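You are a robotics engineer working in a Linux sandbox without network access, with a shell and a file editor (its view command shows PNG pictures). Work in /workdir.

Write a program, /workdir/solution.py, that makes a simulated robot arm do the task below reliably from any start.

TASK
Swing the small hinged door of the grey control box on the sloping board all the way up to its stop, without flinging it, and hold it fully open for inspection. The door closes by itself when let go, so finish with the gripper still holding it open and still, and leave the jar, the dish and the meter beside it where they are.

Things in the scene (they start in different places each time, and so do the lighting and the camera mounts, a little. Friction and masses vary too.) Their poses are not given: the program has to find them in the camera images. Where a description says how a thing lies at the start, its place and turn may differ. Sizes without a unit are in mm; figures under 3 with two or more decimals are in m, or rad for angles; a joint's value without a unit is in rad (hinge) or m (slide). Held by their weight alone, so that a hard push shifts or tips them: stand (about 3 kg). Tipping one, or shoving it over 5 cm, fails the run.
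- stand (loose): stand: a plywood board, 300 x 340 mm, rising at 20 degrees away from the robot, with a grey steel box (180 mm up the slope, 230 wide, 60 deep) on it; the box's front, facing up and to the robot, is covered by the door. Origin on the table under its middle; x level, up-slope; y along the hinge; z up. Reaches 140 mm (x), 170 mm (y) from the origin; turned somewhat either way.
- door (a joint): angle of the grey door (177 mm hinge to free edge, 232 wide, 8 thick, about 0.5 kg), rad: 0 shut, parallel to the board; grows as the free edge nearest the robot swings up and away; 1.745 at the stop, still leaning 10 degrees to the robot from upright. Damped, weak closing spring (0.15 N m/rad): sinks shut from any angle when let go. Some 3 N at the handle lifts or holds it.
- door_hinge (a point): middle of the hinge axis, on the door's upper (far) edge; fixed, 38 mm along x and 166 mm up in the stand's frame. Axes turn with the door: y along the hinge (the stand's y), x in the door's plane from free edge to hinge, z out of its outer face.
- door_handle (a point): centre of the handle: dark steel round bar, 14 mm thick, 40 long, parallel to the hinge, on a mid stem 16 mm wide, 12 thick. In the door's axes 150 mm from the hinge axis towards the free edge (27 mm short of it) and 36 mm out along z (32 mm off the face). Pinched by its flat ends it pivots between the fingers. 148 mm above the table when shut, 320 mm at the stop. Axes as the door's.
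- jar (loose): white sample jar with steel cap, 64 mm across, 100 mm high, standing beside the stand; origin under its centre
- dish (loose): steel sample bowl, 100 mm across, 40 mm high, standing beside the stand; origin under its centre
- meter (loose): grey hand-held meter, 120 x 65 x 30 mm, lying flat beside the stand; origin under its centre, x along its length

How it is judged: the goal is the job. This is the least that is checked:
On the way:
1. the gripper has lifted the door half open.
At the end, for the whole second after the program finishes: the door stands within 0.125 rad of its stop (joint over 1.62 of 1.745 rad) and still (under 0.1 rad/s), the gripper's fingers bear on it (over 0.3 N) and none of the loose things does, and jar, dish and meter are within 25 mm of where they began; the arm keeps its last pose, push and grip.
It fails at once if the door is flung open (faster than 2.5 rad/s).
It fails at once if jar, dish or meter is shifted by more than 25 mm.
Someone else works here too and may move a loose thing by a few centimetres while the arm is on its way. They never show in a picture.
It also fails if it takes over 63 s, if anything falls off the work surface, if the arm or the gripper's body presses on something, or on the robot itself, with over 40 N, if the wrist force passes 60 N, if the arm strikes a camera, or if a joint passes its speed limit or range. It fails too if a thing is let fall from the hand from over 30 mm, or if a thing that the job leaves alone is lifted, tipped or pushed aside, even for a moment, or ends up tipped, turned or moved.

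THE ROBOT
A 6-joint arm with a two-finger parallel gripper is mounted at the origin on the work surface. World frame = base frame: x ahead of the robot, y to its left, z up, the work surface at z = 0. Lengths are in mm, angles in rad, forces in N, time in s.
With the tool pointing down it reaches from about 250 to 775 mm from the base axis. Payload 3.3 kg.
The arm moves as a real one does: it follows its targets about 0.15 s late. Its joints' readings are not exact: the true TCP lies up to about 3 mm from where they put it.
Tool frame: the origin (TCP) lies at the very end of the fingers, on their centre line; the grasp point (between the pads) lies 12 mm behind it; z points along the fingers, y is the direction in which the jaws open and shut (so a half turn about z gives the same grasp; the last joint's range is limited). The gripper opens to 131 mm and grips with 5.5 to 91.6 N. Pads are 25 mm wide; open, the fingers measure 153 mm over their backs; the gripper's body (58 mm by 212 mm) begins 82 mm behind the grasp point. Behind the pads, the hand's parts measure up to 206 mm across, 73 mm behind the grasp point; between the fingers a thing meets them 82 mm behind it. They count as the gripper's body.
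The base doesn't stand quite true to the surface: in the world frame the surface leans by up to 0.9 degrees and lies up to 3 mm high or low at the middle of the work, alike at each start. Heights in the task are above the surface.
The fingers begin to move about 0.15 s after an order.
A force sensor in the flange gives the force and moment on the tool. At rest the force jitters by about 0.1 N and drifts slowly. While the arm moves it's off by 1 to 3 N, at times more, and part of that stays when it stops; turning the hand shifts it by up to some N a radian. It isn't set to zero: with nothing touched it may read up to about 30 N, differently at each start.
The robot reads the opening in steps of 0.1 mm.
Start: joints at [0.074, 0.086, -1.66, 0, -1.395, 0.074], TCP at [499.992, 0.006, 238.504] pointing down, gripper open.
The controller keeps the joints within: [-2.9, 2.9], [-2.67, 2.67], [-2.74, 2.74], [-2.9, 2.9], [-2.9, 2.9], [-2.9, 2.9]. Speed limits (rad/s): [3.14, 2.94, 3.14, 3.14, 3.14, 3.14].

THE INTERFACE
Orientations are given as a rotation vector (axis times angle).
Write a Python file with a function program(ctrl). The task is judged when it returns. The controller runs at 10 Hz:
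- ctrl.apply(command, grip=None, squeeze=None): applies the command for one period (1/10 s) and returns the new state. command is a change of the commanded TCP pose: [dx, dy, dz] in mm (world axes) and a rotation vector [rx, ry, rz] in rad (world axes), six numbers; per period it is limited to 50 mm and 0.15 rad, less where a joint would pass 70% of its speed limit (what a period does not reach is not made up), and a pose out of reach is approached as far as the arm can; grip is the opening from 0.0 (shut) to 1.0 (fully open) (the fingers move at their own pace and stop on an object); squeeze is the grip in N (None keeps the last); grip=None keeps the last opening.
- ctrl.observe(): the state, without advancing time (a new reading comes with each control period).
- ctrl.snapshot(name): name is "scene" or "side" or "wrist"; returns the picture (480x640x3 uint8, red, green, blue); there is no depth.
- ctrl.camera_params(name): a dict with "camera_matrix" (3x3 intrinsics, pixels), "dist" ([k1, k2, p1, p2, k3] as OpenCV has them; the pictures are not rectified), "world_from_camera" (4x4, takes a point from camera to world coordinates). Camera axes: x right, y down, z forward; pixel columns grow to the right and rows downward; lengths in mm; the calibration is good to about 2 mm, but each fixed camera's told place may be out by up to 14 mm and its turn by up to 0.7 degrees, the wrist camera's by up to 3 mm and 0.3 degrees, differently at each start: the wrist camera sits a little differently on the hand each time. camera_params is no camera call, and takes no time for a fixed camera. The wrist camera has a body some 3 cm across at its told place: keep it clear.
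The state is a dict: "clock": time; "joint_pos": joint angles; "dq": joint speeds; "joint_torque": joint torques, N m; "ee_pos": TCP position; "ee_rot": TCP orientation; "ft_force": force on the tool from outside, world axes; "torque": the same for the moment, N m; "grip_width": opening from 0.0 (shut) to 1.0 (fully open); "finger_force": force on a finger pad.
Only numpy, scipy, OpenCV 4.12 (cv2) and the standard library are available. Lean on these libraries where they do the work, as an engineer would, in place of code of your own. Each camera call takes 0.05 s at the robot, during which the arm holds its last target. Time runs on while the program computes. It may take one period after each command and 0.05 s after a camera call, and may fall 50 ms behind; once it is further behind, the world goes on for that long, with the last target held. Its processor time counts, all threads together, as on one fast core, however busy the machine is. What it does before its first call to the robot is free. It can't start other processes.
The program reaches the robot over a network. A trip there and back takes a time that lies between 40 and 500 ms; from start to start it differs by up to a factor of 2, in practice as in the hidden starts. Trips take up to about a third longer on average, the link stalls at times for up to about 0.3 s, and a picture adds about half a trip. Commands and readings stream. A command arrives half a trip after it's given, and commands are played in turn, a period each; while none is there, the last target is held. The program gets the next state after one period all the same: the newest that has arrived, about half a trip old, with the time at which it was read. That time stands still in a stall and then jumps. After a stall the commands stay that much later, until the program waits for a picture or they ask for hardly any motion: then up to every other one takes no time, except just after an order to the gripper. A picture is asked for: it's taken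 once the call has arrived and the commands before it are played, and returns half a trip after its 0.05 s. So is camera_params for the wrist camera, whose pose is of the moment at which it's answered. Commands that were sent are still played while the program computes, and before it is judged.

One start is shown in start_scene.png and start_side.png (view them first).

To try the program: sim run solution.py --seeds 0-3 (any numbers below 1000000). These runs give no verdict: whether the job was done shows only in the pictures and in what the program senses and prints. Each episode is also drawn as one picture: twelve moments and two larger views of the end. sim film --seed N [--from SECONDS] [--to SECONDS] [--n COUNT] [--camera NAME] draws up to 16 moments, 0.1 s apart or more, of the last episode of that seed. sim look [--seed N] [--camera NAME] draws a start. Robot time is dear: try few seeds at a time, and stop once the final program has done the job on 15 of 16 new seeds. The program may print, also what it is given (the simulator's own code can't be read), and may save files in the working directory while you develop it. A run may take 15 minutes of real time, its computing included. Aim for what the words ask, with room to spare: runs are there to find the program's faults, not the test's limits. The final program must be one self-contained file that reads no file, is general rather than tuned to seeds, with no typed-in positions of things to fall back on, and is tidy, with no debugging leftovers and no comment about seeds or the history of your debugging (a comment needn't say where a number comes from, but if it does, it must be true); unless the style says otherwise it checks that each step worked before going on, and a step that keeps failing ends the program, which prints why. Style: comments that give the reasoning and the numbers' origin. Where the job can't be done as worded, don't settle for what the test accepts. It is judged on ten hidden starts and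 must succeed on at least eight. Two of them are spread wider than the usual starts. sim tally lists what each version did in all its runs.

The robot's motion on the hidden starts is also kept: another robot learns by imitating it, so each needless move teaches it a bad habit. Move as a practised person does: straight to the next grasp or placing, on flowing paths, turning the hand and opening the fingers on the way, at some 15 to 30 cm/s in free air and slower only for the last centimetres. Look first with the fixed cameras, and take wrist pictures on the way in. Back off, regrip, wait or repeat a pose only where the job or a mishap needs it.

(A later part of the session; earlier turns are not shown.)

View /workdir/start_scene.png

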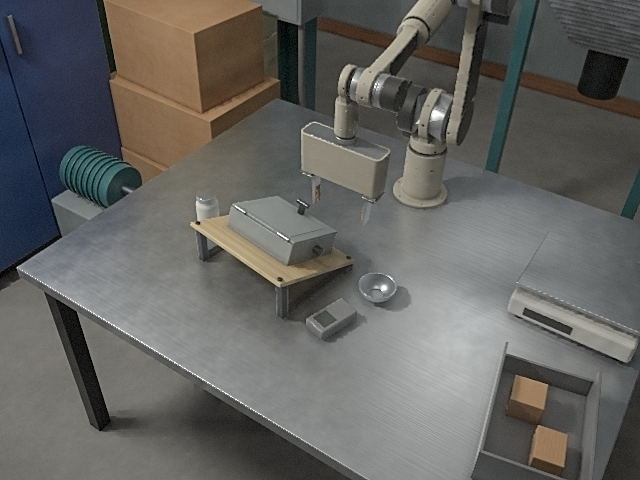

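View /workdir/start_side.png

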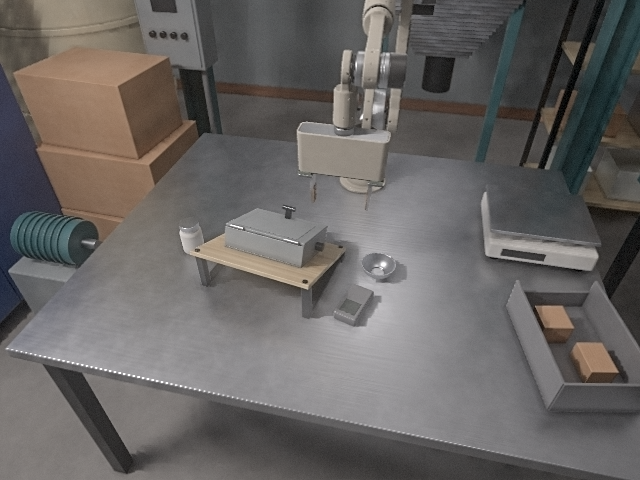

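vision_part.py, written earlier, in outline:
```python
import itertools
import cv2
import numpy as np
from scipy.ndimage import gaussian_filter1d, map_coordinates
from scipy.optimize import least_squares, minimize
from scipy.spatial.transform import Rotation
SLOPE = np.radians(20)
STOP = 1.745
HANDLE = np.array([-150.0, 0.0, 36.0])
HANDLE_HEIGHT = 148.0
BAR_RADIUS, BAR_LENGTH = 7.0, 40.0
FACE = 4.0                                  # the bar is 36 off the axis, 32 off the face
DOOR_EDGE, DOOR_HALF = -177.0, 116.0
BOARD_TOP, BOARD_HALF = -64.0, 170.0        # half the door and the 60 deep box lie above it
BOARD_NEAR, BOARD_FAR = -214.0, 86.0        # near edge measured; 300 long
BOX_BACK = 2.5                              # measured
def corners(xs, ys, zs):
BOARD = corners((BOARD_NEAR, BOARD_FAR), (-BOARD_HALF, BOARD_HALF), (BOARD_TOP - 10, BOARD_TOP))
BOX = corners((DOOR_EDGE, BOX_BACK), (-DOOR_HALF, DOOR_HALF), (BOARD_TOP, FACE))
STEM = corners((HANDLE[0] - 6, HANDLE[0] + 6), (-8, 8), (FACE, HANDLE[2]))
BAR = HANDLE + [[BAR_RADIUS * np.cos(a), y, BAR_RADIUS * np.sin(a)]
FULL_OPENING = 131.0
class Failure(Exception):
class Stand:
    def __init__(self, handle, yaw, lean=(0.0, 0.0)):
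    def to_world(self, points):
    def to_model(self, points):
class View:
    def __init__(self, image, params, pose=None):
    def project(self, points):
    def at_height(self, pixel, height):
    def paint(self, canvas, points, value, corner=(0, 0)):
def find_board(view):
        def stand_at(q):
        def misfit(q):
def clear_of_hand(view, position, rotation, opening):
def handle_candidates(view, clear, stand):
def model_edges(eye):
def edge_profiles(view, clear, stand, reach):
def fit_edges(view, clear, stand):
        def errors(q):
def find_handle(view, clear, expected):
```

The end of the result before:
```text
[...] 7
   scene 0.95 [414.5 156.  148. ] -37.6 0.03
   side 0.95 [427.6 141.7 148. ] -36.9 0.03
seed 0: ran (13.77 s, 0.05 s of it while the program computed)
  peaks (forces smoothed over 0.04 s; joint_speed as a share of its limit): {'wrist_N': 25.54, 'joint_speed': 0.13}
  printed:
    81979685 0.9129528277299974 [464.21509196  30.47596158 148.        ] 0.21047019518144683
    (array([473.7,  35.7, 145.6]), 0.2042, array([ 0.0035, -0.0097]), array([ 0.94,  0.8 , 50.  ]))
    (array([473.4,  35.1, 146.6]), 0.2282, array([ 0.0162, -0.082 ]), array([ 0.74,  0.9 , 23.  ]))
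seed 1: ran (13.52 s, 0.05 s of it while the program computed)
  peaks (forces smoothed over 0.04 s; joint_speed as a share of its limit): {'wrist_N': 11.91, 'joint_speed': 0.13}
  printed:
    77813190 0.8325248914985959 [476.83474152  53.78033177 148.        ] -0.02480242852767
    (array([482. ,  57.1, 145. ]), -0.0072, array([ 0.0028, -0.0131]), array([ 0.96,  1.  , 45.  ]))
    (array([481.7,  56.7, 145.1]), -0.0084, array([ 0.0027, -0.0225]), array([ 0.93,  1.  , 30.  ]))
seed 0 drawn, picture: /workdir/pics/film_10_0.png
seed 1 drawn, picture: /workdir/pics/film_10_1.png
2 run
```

```bash
cd /workdir; cat > lg.py <<'E'
import pickle,sys,numpy as np,cv2
from vision_part import *
np.set_printoptions(precision=1,suppress=True,linewidth=200)
rows=[]
for k in sys.argv[1:]:
    L,P,h,yaw,lean,p0=pickle.load(open(f'data/run_{k}.pkl','rb')); st=Stand(h,yaw,lean)
    f0=P[1][3]['ft_force']
    for tag,p,s in L:
        m=st.to_model(s['ee_pos']-p0+h); rad=m*[1,0,1]; rr=np.linalg.norm(rad); rad/=rr; tan=np.cross([0,1,0],rad)
        a=np.arctan2(m[2],-m[0])-np.arctan2(36,150); f=(s['ft_force']-f0)@st.axes
        print(tag,'%.2f a=%.3f r=%.1f'%(s['clock'],a,rr),s['ee_pos']-p,'F tan,rad,lat',np.array([f@tan,f@rad,f[1]]),'%.1f %.1f'%(s['grip_width']*131,s['finger_force']))
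    print(np.round(s['joint_pos'],2).tolist())
    rows.append(np.hstack([cv2.resize(p[0][...,::-1],None,fx=.78,fy=.78) for p in P]))
cv2.imwrite('pics/a.png',np.vstack(rows))
E
python3 lg.py 81979685 77813190
```

View /workdir/pics/a.png

View /workdir/pics/film_10_1.png

```text
hover 0.53 a=0.720 r=154.6 [ 1.  -0.8  1.5] F tan,rad,lat [ 0.8 -1.4  0.1] 131.0 0.0
hover 0.65 a=0.720 r=154.6 [ 3.7 -3.2  5.7] F tan,rad,lat [ 0.9 -1.4 -0.2] 131.0 0.0
hover 0.72 a=0.719 r=154.6 [ 7.6 -6.6 11.9] F tan,rad,lat [ 0.9 -1.5 -0.1] 131.0 0.0
hover 0.82 a=0.720 r=154.6 [ 12.5 -10.7  19.4] F tan,rad,lat [ 0.9 -1.2 -0.3] 129.3 0.0
hover 0.94 a=0.700 r=153.7 [ 16.8 -13.9  24.5] F tan,rad,lat [ 0.7 -1.2 -1.5] 105.6 0.0
hover 1.05 a=0.656 r=153.9 [ 17.9 -15.3  26.8] F tan,rad,lat [ 0.3 -1.5 -0.3] 91.7 0.0
hover 1.12 a=0.619 r=154.3 [ 19.2 -16.4  29.2] F tan,rad,lat [ 0.6 -1.4  0.3] 90.4 0.0
hover 1.24 a=0.554 r=155.3 [ 17.  -14.6  26.5] F tan,rad,lat [ 0.1 -0.5  0.8] 90.0 0.0
hover 1.32 a=0.511 r=156.2 [ 15.7 -13.4  24.6] F tan,rad,lat [-1.  -0.7  0.8] 90.0 0.0
hover 1.43 a=0.452 r=158.0 [11.2 -9.4 17.7] F tan,rad,lat [-0.6 -1.4  0.4] 90.0 0.0
hover 1.52 a=0.407 r=159.7 [ 7.  -5.9 11.2] F tan,rad,lat [ 0.1 -0.8  0.8] 90.0 0.0
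hover 1.65 a=0.360 r=161.9 [ 2.4 -2.   4.2] F tan,rad,lat [-0.6 -1.9  1.3] 90.0 0.0
down 2.15 a=0.337 r=162.9 [ 0.  -0.3  2.8] F tan,rad,lat [-1.3 -1.3  0.9] 90.0 0.0
down 2.23 a=0.336 r=163.0 [-1.2 -0.9  8.5] F tan,rad,lat [-0.7 -0.8  1. ] 90.0 0.0
down 2.34 a=0.335 r=162.9 [-2.7 -1.7 16.8] F tan,rad,lat [-0.9 -1.2  0.7] 90.0 0.0
down 2.44 a=0.330 r=161.9 [-3.6 -2.4 25.4] F tan,rad,lat [-0.4 -0.5  0.8] 82.1 0.0
down 2.51 a=0.320 r=160.9 [-4.5 -3.  33.4] F tan,rad,lat [-0.4 -0.  -0.2] 73.1 0.0
down 2.62 a=0.283 r=159.0 [-4.9 -3.2 35.6] F tan,rad,lat [ 0.4 -0.6  0.5] 70.3 0.0
down 2.72 a=0.224 r=157.1 [-4.7 -3.2 32.2] F tan,rad,lat [-0.9 -0.7  1.7] 70.1 0.0
down 2.84 a=0.141 r=155.5 [-3.6 -2.5 21.5] F tan,rad,lat [-0.8 -0.3 -0. ] 70.0 0.0
down 2.92 a=0.095 r=155.0 [-2.5 -1.9 14.5] F tan,rad,lat [-0.9 -1.2  0.9] 70.0 0.0
down 3.05 a=0.033 r=154.5 [-1. -1.  5.] F tan,rad,lat [-1.2 -1.5 -0.2] 70.0 0.0
close 3.48 a=0.003 r=153.8 [ 0.4 -0.1  0.6] F tan,rad,lat [ 0.3 -0.   0.3] 70.0 0.0
close 3.58 a=0.003 r=153.8 [ 0.4 -0.   0.6] F tan,rad,lat [ 0.2 -0.   0.1] 70.0 0.0
close 3.66 a=0.003 r=153.8 [ 0.4 -0.   0.6] F tan,rad,lat [-0.1 -0.   0.2] 70.0 0.0
close 3.79 a=0.003 r=153.8 [0.4 0.  0.6] F tan,rad,lat [ 0.  -0.1  0.4] 60.6 0.0
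close 3.88 a=0.003 r=153.9 [0.3 0.  0.5] F tan,rad,lat [-0.   0.   0.1] 40.9 0.0
close 3.99 a=0.003 r=153.9 [0.2 0.1 0.4] F tan,rad,lat [ 2.2 -0.7 -1.1] 39.8 15.0
close 4.08 a=0.003 r=153.9 [0.2 0.1 0.5] F tan,rad,lat [ 2.2 -0.3 -1.4] 39.8 15.0
close 4.19 a=0.003 r=154.0 [0.2 0.1 0.5] F tan,rad,lat [ 2.3 -0.1 -1.4] 39.8 15.0
close 4.27 a=0.003 r=154.0 [0.2 0.1 0.4] F tan,rad,lat [ 2.2 -0.5 -1.3] 39.8 15.0
close 4.39 a=0.003 r=153.9 [0.2 0.1 0.5] F tan,rad,lat [ 2.2 -0.5 -1.6] 39.8 15.0
close 4.48 a=0.003 r=154.0 [0.2 0.1 0.5] F tan,rad,lat [ 2.2 -0.4 -1.3] 39.8 15.0
close 4.59 a=0.003 r=153.9 [0.2 0.1 0.5] F tan,rad,lat [ 2.  -0.7 -1.3] 39.8 15.0
close 4.69 a=0.003 r=153.9 [0.2 0.1 0.5] F tan,rad,lat [ 2.2 -0.4 -1.4] 39.8 15.0
close 4.76 a=0.003 r=153.9 [0.2 0.1 0.5] F tan,rad,lat [ 1.9 -0.4 -1.4] 39.8 15.0
0.005 5.22 a=0.002 r=154.0 [ 0.3  0.2 -0.4] F tan,rad,lat [ 2.  -0.4 -1.2] 39.8 15.0
0.021 5.36 a=0.003 r=154.0 [ 0.8  0.3 -2.8] F tan,rad,lat [ 2.6 -0.4 -1.3] 39.8 15.0
0.046 5.46 a=0.003 r=154.0 [ 1.4  0.4 -6.6] F tan,rad,lat [ 2.2 -0.2 -1.8] 39.8 15.0
0.081 5.56 a=0.003 r=154.0 [  2.1   0.5 -11.8] F tan,rad,lat [ 2.2 -0.6 -1.6] 39.8 15.0
0.123 5.66 a=0.003 r=154.0 [  2.7   0.7 -18.3] F tan,rad,lat [ 0.7 -2.1 -1.7] 39.8 15.0
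0.173 5.76 a=0.012 r=155.0 [  1.8   0.6 -24.8] F tan,rad,lat [-4.9 -4.8  0.3] 39.8 15.0
0.229 5.85 a=0.038 r=156.6 [ -0.5   0.2 -29.8] F tan,rad,lat [-6.  -3.5  0.2] 39.8 15.0
0.291 5.94 a=0.079 r=156.3 [ -1.6  -0.  -32.9] F tan,rad,lat [-5.8 -2.2  0.4] 39.8 15.0
0.359 6.06 a=0.142 r=155.5 [ -3.1  -0.3 -33.4] F tan,rad,lat [-5.6 -0.9  3.3] 39.8 15.0
0.430 6.15 a=0.194 r=155.0 [ -4.8  -0.7 -36.2] F tan,rad,lat [-4.5 -0.6  4.1] 39.8 15.0
0.506 6.23 a=0.240 r=154.4 [ -7.2  -1.3 -40.3] F tan,rad,lat [-5.6 -0.6  3.6] 39.8 15.0
0.584 6.34 a=0.308 r=153.8 [ -9.8  -2.  -41.3] F tan,rad,lat [-5.9 -3.6  3.2] 39.8 15.0
0.665 6.46 a=0.390 r=153.3 [-12.5  -2.9 -40.1] F tan,rad,lat [-6.1 -5.1  1.9] 39.8 15.0
0.747 6.55 a=0.458 r=153.3 [-16.1  -3.9 -41. ] F tan,rad,lat [-6.4 -5.1  0.1] 39.8 15.0
0.830 6.66 a=0.545 r=153.8 [-19.6  -4.7 -38.9] F tan,rad,lat [-5.9 -8.1  0.5] 39.8 15.0
0.913 6.74 a=0.619 r=154.4 [-23.8  -5.6 -38. ] F tan,rad,lat [-5.7 -5.8  0.2] 39.8 15.0
0.995 6.85 a=0.708 r=155.0 [-26.8  -6.2 -34.6] F tan,rad,lat [-5.  -8.4 -0.2] 39.8 15.0
1.076 6.96 a=0.795 r=155.2 [-29.1  -6.7 -31.4] F tan,rad,lat [-6.6 -8.2 -0.4] 39.8 15.0
1.154 7.06 a=0.875 r=155.5 [-31.5  -7.3 -28.6] F tan,rad,lat [-6.  -9.   0.3] 39.8 15.0
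1.230 7.15 a=0.948 r=155.7 [-33.9  -7.8 -26.2] F tan,rad,lat [-5.6 -9.9 -0.5] 39.8 15.0
1.301 7.26 a=1.034 r=155.9 [-34.2  -7.8 -22. ] F tan,rad,lat [ -6.5 -11.8   0.4] 39.8 15.0
1.369 7.36 a=1.110 r=156.0 [-34.5  -7.9 -18.7] F tan,rad,lat [ -6.  -13.2   0.1] 39.8 15.0
1.431 7.42 a=1.160 r=156.0 [-37.2  -8.5 -17.6] F tan,rad,lat [ -7.1 -14.8   0.6] 39.8 15.0
1.487 7.52 a=1.226 r=155.9 [-36.8  -8.4 -14.7] F tan,rad,lat [ -6.2 -16.4   0.1] 39.8 15.0
1.537 7.64 a=1.310 r=155.5 [-32.7  -7.4 -10.7] F tan,rad,lat [ -6.7 -19.3   0.1] 39.8 15.0
1.579 7.75 a=1.377 r=155.1 [-29.5  -6.6  -8.1] F tan,rad,lat [ -7.3 -21.6   0.2] 39.8 15.0
1.614 7.85 a=1.433 r=154.6 [-26.4  -5.9  -6.4] F tan,rad,lat [ -6.6 -23.4  -0.3] 39.8 15.0
1.639 7.96 a=1.489 r=154.2 [-22.   -4.8  -4.7] F tan,rad,lat [ -8.1 -24.1  -0. ] 39.8 15.0
1.655 8.06 a=1.539 r=154.0 [-17.1  -3.6  -3.3] F tan,rad,lat [ -6.5 -25.7   0.4] 39.8 15.0
1.660 8.14 a=1.576 r=154.0 [-12.4  -2.5  -2.2] F tan,rad,lat [ -6.5 -24.8   0.5] 39.8 15.0
1.660 8.26 a=1.620 r=154.2 [-6.1 -1.1 -0.9] F tan,rad,lat [ -3.1 -24.8   0.1] 39.8 15.0
1.660 8.35 a=1.644 r=154.5 [-2.5 -0.2 -0.1] F tan,rad,lat [ -2.5 -23.5  -0.5] 39.8 15.0
1.660 8.46 a=1.658 r=154.6 [-0.5  0.2  0.3] F tan,rad,lat [ -1.5 -24.6   0.5] 39.8 15.0
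1.660 8.55 a=1.660 r=154.6 [-0.   0.2  0.4] F tan,rad,lat [ -1.9 -24.7   0.8] 39.8 15.0
1.660 8.66 a=1.660 r=154.7 [-0.1  0.2  0.4] F tan,rad,lat [ -2.1 -25.    0.8] 39.8 15.0
1.660 8.75 a=1.660 r=154.8 [-0.   0.2  0.5] F tan,rad,lat [ -2.  -25.    1.1] 39.8 15.0
1.660 9.22 a=1.661 r=154.6 [0.2 0.1 0.3] F tan,rad,lat [ -2.4 -24.2   0.7] 39.8 15.0
1.667 9.32 a=1.661 r=154.6 [-0.9 -0.2  0.3] F tan,rad,lat [ -2.4 -24.6   1. ] 39.8 15.0
1.674 9.39 a=1.661 r=154.6 [-1.9 -0.5  0.2] F tan,rad,lat [ -2.5 -24.4   1.4] 39.8 15.0
1.681 9.45 a=1.661 r=154.6 [-3.  -0.7  0. ] F tan,rad,lat [ -2.3 -24.6   1. ] 39.8 15.0
1.688 9.61 a=1.666 r=154.6 [-3.3 -0.8  0. ] F tan,rad,lat [ -2.7 -24.6   0.5] 39.8 15.0
1.695 9.72 a=1.672 r=154.5 [-3.5 -0.9 -0. ] F tan,rad,lat [ -3.3 -25.5   0.4] 39.8 15.0
1.702 9.81 a=1.678 r=154.4 [-3.5 -1.1 -0.1] F tan,rad,lat [ -2.9 -24.9  -0.4] 39.8 15.0
1.709 9.92 a=1.686 r=154.4 [-3.4 -1.2 -0.1] F tan,rad,lat [ -2.4 -24.3   0.1] 39.8 15.0
1.716 10.00 a=1.692 r=154.6 [-3.5 -1.2  0.1] F tan,rad,lat [ -2.6 -25.1  -0.3] 39.8 15.0
1.723 10.11 a=1.700 r=154.7 [-3.4 -1.   0.2] F tan,rad,lat [ -2.1 -24.4   0.9] 39.8 15.0
1.730 10.21 a=1.708 r=154.7 [-3.4 -0.9  0.3] F tan,rad,lat [ -1.8 -25.7   0.4] 39.8 15.0
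1.737 10.32 a=1.715 r=154.6 [-3.3 -0.9  0.2] F tan,rad,lat [ -1.7 -25.2  -0.4] 39.8 15.0
1.744 10.41 a=1.721 r=154.6 [-3.4 -1.   0.2] F tan,rad,lat [ -1.7 -25.3   0.6] 39.8 15.0
1.751 10.47 a=1.725 r=154.7 [-3.9 -1.1  0.3] F tan,rad,lat [ -0.6 -25.4   1. ] 39.8 15.0
1.758 10.60 a=1.735 r=154.7 [-3.5 -1.   0.3] F tan,rad,lat [ -0.6 -24.8   0.3] 39.8 15.0
1.765 10.72 a=1.743 r=154.7 [-3.3 -1.   0.4] F tan,rad,lat [ -0.9 -24.3   0.1] 39.8 15.0
1.772 10.81 a=1.749 r=154.7 [-3.4 -1.   0.4] F tan,rad,lat [ -1.  -24.7   0.3] 39.8 15.0
1.779 10.89 a=1.755 r=154.7 [-3.6 -1.   0.4] F tan,rad,lat [ -0.7 -24.6   0.4] 39.8 15.0
1.786 10.97 a=1.761 r=154.7 [-3.8 -1.1  0.4] F tan,rad,lat [ -0.3 -25.7  -0. ] 39.8 15.0
1.793 11.10 a=1.769 r=154.7 [-3.5 -1.   0.5] F tan,rad,lat [ -0.6 -25.9  -0.4] 39.8 15.0
1.800 11.19 a=1.775 r=154.7 [-3.7 -1.1  0.5] F tan,rad,lat [ -0.7 -26.    0.5] 39.8 15.0
1.800 11.30 a=1.782 r=154.7 [-2.6 -0.8  0.5] F tan,rad,lat [ -0.9 -25.7   0.3] 39.8 15.0
1.800 11.42 a=1.790 r=154.7 [-1.4 -0.5  0.5] F tan,rad,lat [ -0.2 -25.9  -0.1] 39.8 15.0
1.800 11.48 a=1.795 r=154.7 [-0.7 -0.3  0.4] F tan,rad,lat [  0.2 -26.2   0.5] 39.8 15.0
1.800 11.62 a=1.801 r=154.6 [ 0.3 -0.1  0.4] F tan,rad,lat [  0.6 -25.4   0.7] 39.8 15.0
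1.800 11.69 a=1.802 r=154.6 [ 0.3 -0.1  0.4] F tan,rad,lat [  0.4 -24.9   0.7] 39.8 15.0
1.800 11.81 a=1.801 r=154.6 [ 0.2 -0.1  0.3] F tan,rad,lat [  0.9 -25.1   0.5] 39.8 15.0
1.800 11.92 a=1.801 r=154.6 [ 0.2 -0.1  0.3] F tan,rad,lat [  1.1 -25.    0.3] 39.8 15.0
1.800 12.00 a=1.801 r=154.6 [ 0.2 -0.2  0.3] F tan,rad,lat [  1.  -24.9   0.5] 39.8 15.0
[0.17, 0.4, -1.12, 0.0, -1.61, -0.03]
hover 0.44 a=0.712 r=160.4 [ 0.6 -1.5  1.6] F tan,rad,lat [-0.7  0.3 -0.9] 131.0 0.0
hover 0.55 a=0.712 r=160.4 [ 2.4 -5.6  5.7] F tan,rad,lat [-0.2  0.6 -0.7] 131.0 0.0
hover 0.65 a=0.712 r=160.4 [  4.9 -11.6  11.9] F tan,rad,lat [-0.6  0.2 -0.5] 131.0 0.0
hover 0.77 a=0.711 r=160.0 [  8.4 -18.   19.1] F tan,rad,lat [ 0.1  0.2 -0.3] 118.3 0.0
hover 0.88 a=0.683 r=158.5 [ 10.7 -21.8  22.6] F tan,rad,lat [-0.4  0.4 -0.4] 95.9 0.0
hover 0.97 a=0.634 r=158.1 [ 10.6 -23.6  24. ] F tan,rad,lat [ 0.1 -0.3 -0.7] 90.7 0.0
hover 1.07 a=0.587 r=157.9 [ 10.5 -24.2  24.7] F tan,rad,lat [-0.7  0.2 -0.8] 90.1 0.0
hover 1.18 a=0.528 r=157.9 [  9.4 -21.5  22.4] F tan,rad,lat [-1.   0.6  0.3] 90.0 0.0
hover 1.27 a=0.475 r=158.4 [  7.8 -18.   18.9] F tan,rad,lat [-0.   0.1  0.1] 90.0 0.0
hover 1.37 a=0.430 r=158.9 [  5.8 -13.   14. ] F tan,rad,lat [ 0.6  0.6 -0. ] 90.0 0.0
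hover 1.45 a=0.394 r=159.7 [ 3.5 -7.9  8.6] F tan,rad,lat [-1.  -0.5  0.2] 90.0 0.0
hover 1.57 a=0.356 r=160.8 [ 1.  -2.4  2.9] F tan,rad,lat [-1.3 -0.1  0.4] 90.0 0.0
down 1.98 a=0.342 r=160.8 [ 0.3 -0.1  3. ] F tan,rad,lat [-0.3  0.7 -0.7] 90.0 0.0
down 2.12 a=0.340 r=161.0 [-0.5 -0.5  8.7] F tan,rad,lat [-0.6  0.4 -1. ] 90.0 0.0
down 2.22 a=0.338 r=160.8 [-1.2 -1.1 16.9] F tan,rad,lat [-0.7  0.4 -1.2] 90.0 0.0
down 2.33 a=0.329 r=159.7 [-1.4 -1.4 25. ] F tan,rad,lat [-0.3  0.8 -0.3] 77.5 0.0
down 2.42 a=0.301 r=158.0 [-1.5 -1.4 30.1] F tan,rad,lat [ 0.5  0.6 -0.5] 70.9 0.0
down 2.52 a=0.250 r=156.4 [-1.8 -1.5 30.4] F tan,rad,lat [ 0.8  0.8 -0.3] 70.1 0.0
down 2.61 a=0.188 r=155.3 [-2.  -1.5 26.7] F tan,rad,lat [0.1 0.7 0.2] 70.0 0.0
down 2.73 a=0.113 r=154.6 [-1.7 -1.1 17.4] F tan,rad,lat [-0.9  0.8 -1. ] 70.0 0.0
down 2.83 a=0.065 r=154.5 [-1.3 -0.7 10. ] F tan,rad,lat [-0.3  0.3 -0.3] 70.0 0.0
down 2.92 a=0.035 r=154.0 [-0.4 -0.3  5.4] F tan,rad,lat [-0.8  0.9 -0.5] 70.0 0.0
close 3.35 a=0.004 r=153.8 [0.4 0.  0.6] F tan,rad,lat [ 0.3  0.5 -0.5] 70.0 0.0
close 3.46 a=0.004 r=153.8 [0.4 0.  0.6] F tan,rad,lat [ 0.2  0.5 -0.3] 70.0 0.0
close 3.55 a=0.004 r=153.8 [0.4 0.  0.6] F tan,rad,lat [0.1 0.1 0.3] 70.0 0.0
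close 3.65 a=0.004 r=153.8 [0.4 0.1 0.6] F tan,rad,lat [-0.1  0.6  0.1] 63.6 0.0
close 3.76 a=0.004 r=153.8 [ 0.3 -0.6  0.6] F tan,rad,lat [ -0.4   3.6 -14.1] 41.0 3.1
close 3.86 a=0.003 r=153.7 [ 0.5 -0.4  0.6] F tan,rad,lat [ 2.3  1.2 -1.8] 39.7 15.0
close 3.96 a=0.003 r=153.7 [ 0.5 -0.4  0.6] F tan,rad,lat [ 2.4  1.6 -1.9] 39.7 15.0
close 4.06 a=0.003 r=153.7 [ 0.5 -0.4  0.5] F tan,rad,lat [ 2.2  1.2 -1.8] 39.7 15.0
close 4.13 a=0.003 r=153.7 [ 0.5 -0.4  0.5] F tan,rad,lat [ 1.9  1.5 -2.1] 39.7 15.0
close 4.25 a=0.003 r=153.7 [ 0.5 -0.4  0.6] F tan,rad,lat [ 2.   1.6 -2.1] 39.7 15.0
close 4.35 a=0.003 r=153.7 [ 0.5 -0.4  0.5] F tan,rad,lat [ 2.5  1.9 -1.7] 39.7 15.0
close 4.45 a=0.003 r=153.7 [ 0.4 -0.4  0.5] F tan,rad,lat [ 2.2  1.7 -2.2] 39.7 15.0
close 4.55 a=0.003 r=153.7 [ 0.5 -0.4  0.6] F tan,rad,lat [ 2.1  1.6 -1.9] 39.7 15.0
close 4.66 a=0.003 r=153.7 [ 0.5 -0.4  0.5] F tan,rad,lat [ 1.8  1.5 -2.2] 39.7 15.0
0.005 5.08 a=0.003 r=153.7 [ 0.6 -0.4 -0.3] F tan,rad,lat [ 2.3  1.6 -1.7] 39.7 15.0
0.021 5.20 a=0.003 r=153.7 [ 0.9 -0.4 -2.7] F tan,rad,lat [ 2.   1.5 -2. ] 39.7 15.0
0.046 5.31 a=0.003 r=153.7 [ 1.3 -0.4 -6.6] F tan,rad,lat [ 2.3  1.6 -2. ] 39.7 15.0
0.081 5.40 a=0.003 r=153.7 [  1.7  -0.4 -11.8] F tan,rad,lat [ 2.3  1.5 -2.3] 39.7 15.0
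0.123 5.50 a=0.003 r=153.8 [  1.8  -0.4 -18.3] F tan,rad,lat [-2.2 -5.3 -1. ] 39.7 15.0
0.173 5.60 a=0.014 r=155.6 [ -0.3  -0.7 -24.5] F tan,rad,lat [-4.3 -1.7  1.6] 39.7 15.0
0.229 5.70 a=0.050 r=156.2 [ -2.   -0.8 -27.8] F tan,rad,lat [-4.9 -0.6 -0.3] 39.7 15.0
0.291 5.81 a=0.102 r=156.1 [ -3.6  -0.7 -29.1] F tan,rad,lat [-5.2  2.8 -1.5] 39.7 15.0
0.359 5.91 a=0.156 r=156.0 [ -5.5  -0.6 -31. ] F tan,rad,lat [-5.   4.7 -1.2] 39.8 15.0
0.430 6.00 a=0.209 r=155.4 [ -7.3  -0.3 -33.4] F tan,rad,lat [-4.8  5.  -3.4] 39.8 15.0
0.506 6.11 a=0.279 r=154.5 [ -9.1   0.2 -33.7] F tan,rad,lat [-5.6  3.4 -2. ] 39.8 15.0
0.584 6.19 a=0.336 r=154.0 [-12.    0.6 -36.3] F tan,rad,lat [-5.4  1.9 -2.6] 39.8 15.0
0.665 6.31 a=0.416 r=153.7 [-14.6   1.4 -35.4] F tan,rad,lat [-5.5 -0.7 -3.8] 39.8 15.0
0.747 6.41 a=0.495 r=153.7 [-17.5   1.5 -34.5] F tan,rad,lat [-5.1 -3.3 -2.1] 39.8 15.0
0.830 6.51 a=0.586 r=153.8 [-19.9   1.6 -31.8] F tan,rad,lat [-4.7 -6.7 -1.5] 39.8 15.0
0.913 6.61 a=0.667 r=154.2 [-22.9   1.7 -30. ] F tan,rad,lat [-6.1 -6.8 -0.5] 39.8 15.0
0.995 6.70 a=0.740 r=154.6 [-26.5   1.7 -29. ] F tan,rad,lat [-5.9 -6.  -1.9] 39.8 15.0
1.076 6.81 a=0.827 r=155.0 [-28.4   1.8 -25.8] F tan,rad,lat [-5.5 -8.8  0.6] 39.8 15.0
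1.154 6.91 a=0.908 r=155.3 [-30.3   1.8 -23. ] F tan,rad,lat [-6.1 -8.9 -0.7] 39.8 15.0
1.230 6.97 a=0.954 r=155.5 [-35.4   1.8 -23.5] F tan,rad,lat [-5.  -9.1 -0.1] 39.8 15.0
1.301 7.11 a=1.066 r=155.8 [-32.3   1.8 -16.9] F tan,rad,lat [ -5.4 -10.1   0.6] 39.8 15.0
1.369 7.21 a=1.142 r=156.0 [-32.3   1.8 -13.8] F tan,rad,lat [ -5.8 -10.6  -1.2] 39.8 15.0
1.431 7.31 a=1.215 r=156.2 [-31.7   1.7 -10.8] F tan,rad,lat [ -5.2 -10.   -0.9] 39.8 15.0
1.487 7.39 a=1.274 r=156.3 [-32.    1.7  -8.7] F tan,rad,lat [ -5.5 -11.3  -1.5] 39.8 15.0
1.537 7.47 a=1.330 r=156.4 [-31.5   1.6  -6.6] F tan,rad,lat [ -4.5 -10.2  -1.2] 39.8 15.0
1.579 7.59 a=1.404 r=156.5 [-27.1   1.5  -3.6] F tan,rad,lat [ -4.5 -11.1  -1.4] 39.8 15.0
1.614 7.67 a=1.452 r=156.6 [-25.1   1.5  -2.1] F tan,rad,lat [ -4.2 -10.2  -1.9] 39.8 15.0
1.639 7.81 a=1.520 r=156.7 [-18.6   1.3   0. ] F tan,rad,lat [-4.3 -7.8 -1. ] 39.8 15.0
1.655 7.91 a=1.566 r=156.6 [-13.9   1.2   1. ] F tan,rad,lat [-4.5 -4.1 -0.4] 39.8 15.0
1.660 7.99 a=1.599 r=156.6 [-9.6  1.2  1.6] F tan,rad,lat [-3.3  0.4  1.1] 39.8 15.0
1.660 8.10 a=1.632 r=156.5 [-4.5  1.1  2. ] F tan,rad,lat [-3.9  3.6  1.9] 39.8 15.0
1.660 8.20 a=1.652 r=156.5 [-1.4  1.   2.2] F tan,rad,lat [-3.3  6.   3.7] 39.8 15.0
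1.660 8.31 a=1.662 r=156.4 [0.3 1.  2.2] F tan,rad,lat [-4.   6.2  3. ] 39.8 15.0
1.660 8.39 a=1.664 r=156.4 [0.6 1.  2.2] F tan,rad,lat [-3.8  5.6  2.6] 39.8 15.0
1.660 8.49 a=1.664 r=156.4 [0.6 1.  2.2] F tan,rad,lat [-3.6  4.9  3. ] 39.8 15.0
1.660 8.61 a=1.664 r=156.4 [0.6 1.  2.2] F tan,rad,lat [-3.9  5.2  2.9] 39.8 15.0
1.660 9.01 a=1.664 r=156.4 [0.5 1.  2.2] F tan,rad,lat [-4.1  5.2  2.9] 39.8 15.0
1.667 9.08 a=1.664 r=156.4 [-0.5  1.   2.2] F tan,rad,lat [-4.  5.  3.] 39.8 15.0
1.674 9.18 a=1.664 r=156.4 [-1.6  1.   2.1] F tan,rad,lat [-3.7  5.1  2.8] 39.8 15.0
1.681 9.32 a=1.665 r=156.4 [-2.5  1.   2.1] F tan,rad,lat [-4.5  5.9  3. ] 39.8 15.0
1.688 9.43 a=1.671 r=156.4 [-2.8  1.   2.1] F tan,rad,lat [-4.4  5.3  3.4] 39.8 15.0
1.695 9.53 a=1.677 r=156.4 [-2.8  1.   2.1] F tan,rad,lat [-3.9  5.9  3.4] 39.8 15.0
1.702 9.62 a=1.684 r=156.4 [-2.8  1.   2.1] F tan,rad,lat [-3.6  6.5  3.5] 39.8 15.0
1.709 9.70 a=1.690 r=156.3 [-3.   1.   2.1] F tan,rad,lat [-3.4  6.2  3.9] 39.8 15.0
1.716 9.82 a=1.698 r=156.4 [-2.9  1.   2.1] F tan,rad,lat [-4.4  5.9  3.5] 39.8 15.0
1.723 9.89 a=1.703 r=156.3 [-3.1  0.9  2.1] F tan,rad,lat [-4.   5.   3.3] 39.8 15.0
1.730 10.03 a=1.712 r=156.3 [-2.8  0.9  2.1] F tan,rad,lat [-4.1  5.   3.1] 39.8 15.0
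1.737 10.11 a=1.718 r=156.3 [-2.9  0.9  2.1] F tan,rad,lat [-4.1  5.9  3.2] 39.8 15.0
1.744 10.22 a=1.725 r=156.3 [-2.8  1.   2.1] F tan,rad,lat [-3.1  4.7  2.8] 39.8 15.0
1.751 10.31 a=1.730 r=156.3 [-3.2  0.9  2.1] F tan,rad,lat [-3.4  4.5  3.3] 39.8 15.0
1.758 10.41 a=1.736 r=156.3 [-3.3  0.9  2.2] F tan,rad,lat [-3.5  5.1  3.1] 39.8 15.0
1.765 10.52 a=1.744 r=156.3 [-3.2  0.9  2.2] F tan,rad,lat [-3.1  5.2  3.4] 39.8 15.0
1.772 10.62 a=1.751 r=156.2 [-3.2  0.9  2.2] F tan,rad,lat [-6.2  4.9  3. ] 39.8 15.0
1.779 10.72 a=1.753 r=156.3 [-3.8  0.7  2.3] F tan,rad,lat [-6.6  5.4  1.1] 39.8 15.0
1.786 10.82 a=1.759 r=156.3 [-4.   0.5  2.3] F tan,rad,lat [-6.6  6.1  1.1] 39.8 15.0
1.793 10.93 a=1.767 r=156.4 [-3.8  0.4  2.4] F tan,rad,lat [-6.9  6.   0.3] 39.8 15.0
1.800 11.03 a=1.774 r=156.5 [-3.9  0.3  2.5] F tan,rad,lat [-6.8  6.6  0.7] 39.8 15.0
1.800 11.11 a=1.780 r=156.5 [-3.   0.3  2.5] F tan,rad,lat [-7.3  6.7  0.5] 39.8 15.0
1.800 11.22 a=1.787 r=156.7 [-1.8  0.2  2.6] F tan,rad,lat [-7.8  7.9 -0.3] 39.8 15.0
1.800 11.32 a=1.794 r=156.7 [-0.7  0.2  2.6] F tan,rad,lat [-7.5  8.3 -0.2] 39.8 15.0
1.800 11.41 a=1.798 r=156.8 [-0.1  0.2  2.6] F tan,rad,lat [-7.2  8.  -0.3] 39.8 15.0
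1.800 11.53 a=1.798 r=156.8 [-0.1  0.2  2.6] F tan,rad,lat [-7.6  7.9 -0.2] 39.8 15.0
1.800 11.62 a=1.798 r=156.8 [-0.1  0.2  2.6] F tan,rad,lat [-7.4  7.8 -0.4] 39.8 15.0
1.800 11.72 a=1.798 r=156.8 [-0.1  0.2  2.5] F tan,rad,lat [-7.4  8.1 -0.5] 39.8 15.0
1.800 11.78 a=1.798 r=156.8 [-0.1  0.2  2.6] F tan,rad,lat [-7.3  7.8 -0.6] 39.8 15.0
[0.14, 0.46, -1.06, 0.0, -1.61, 0.15]
```

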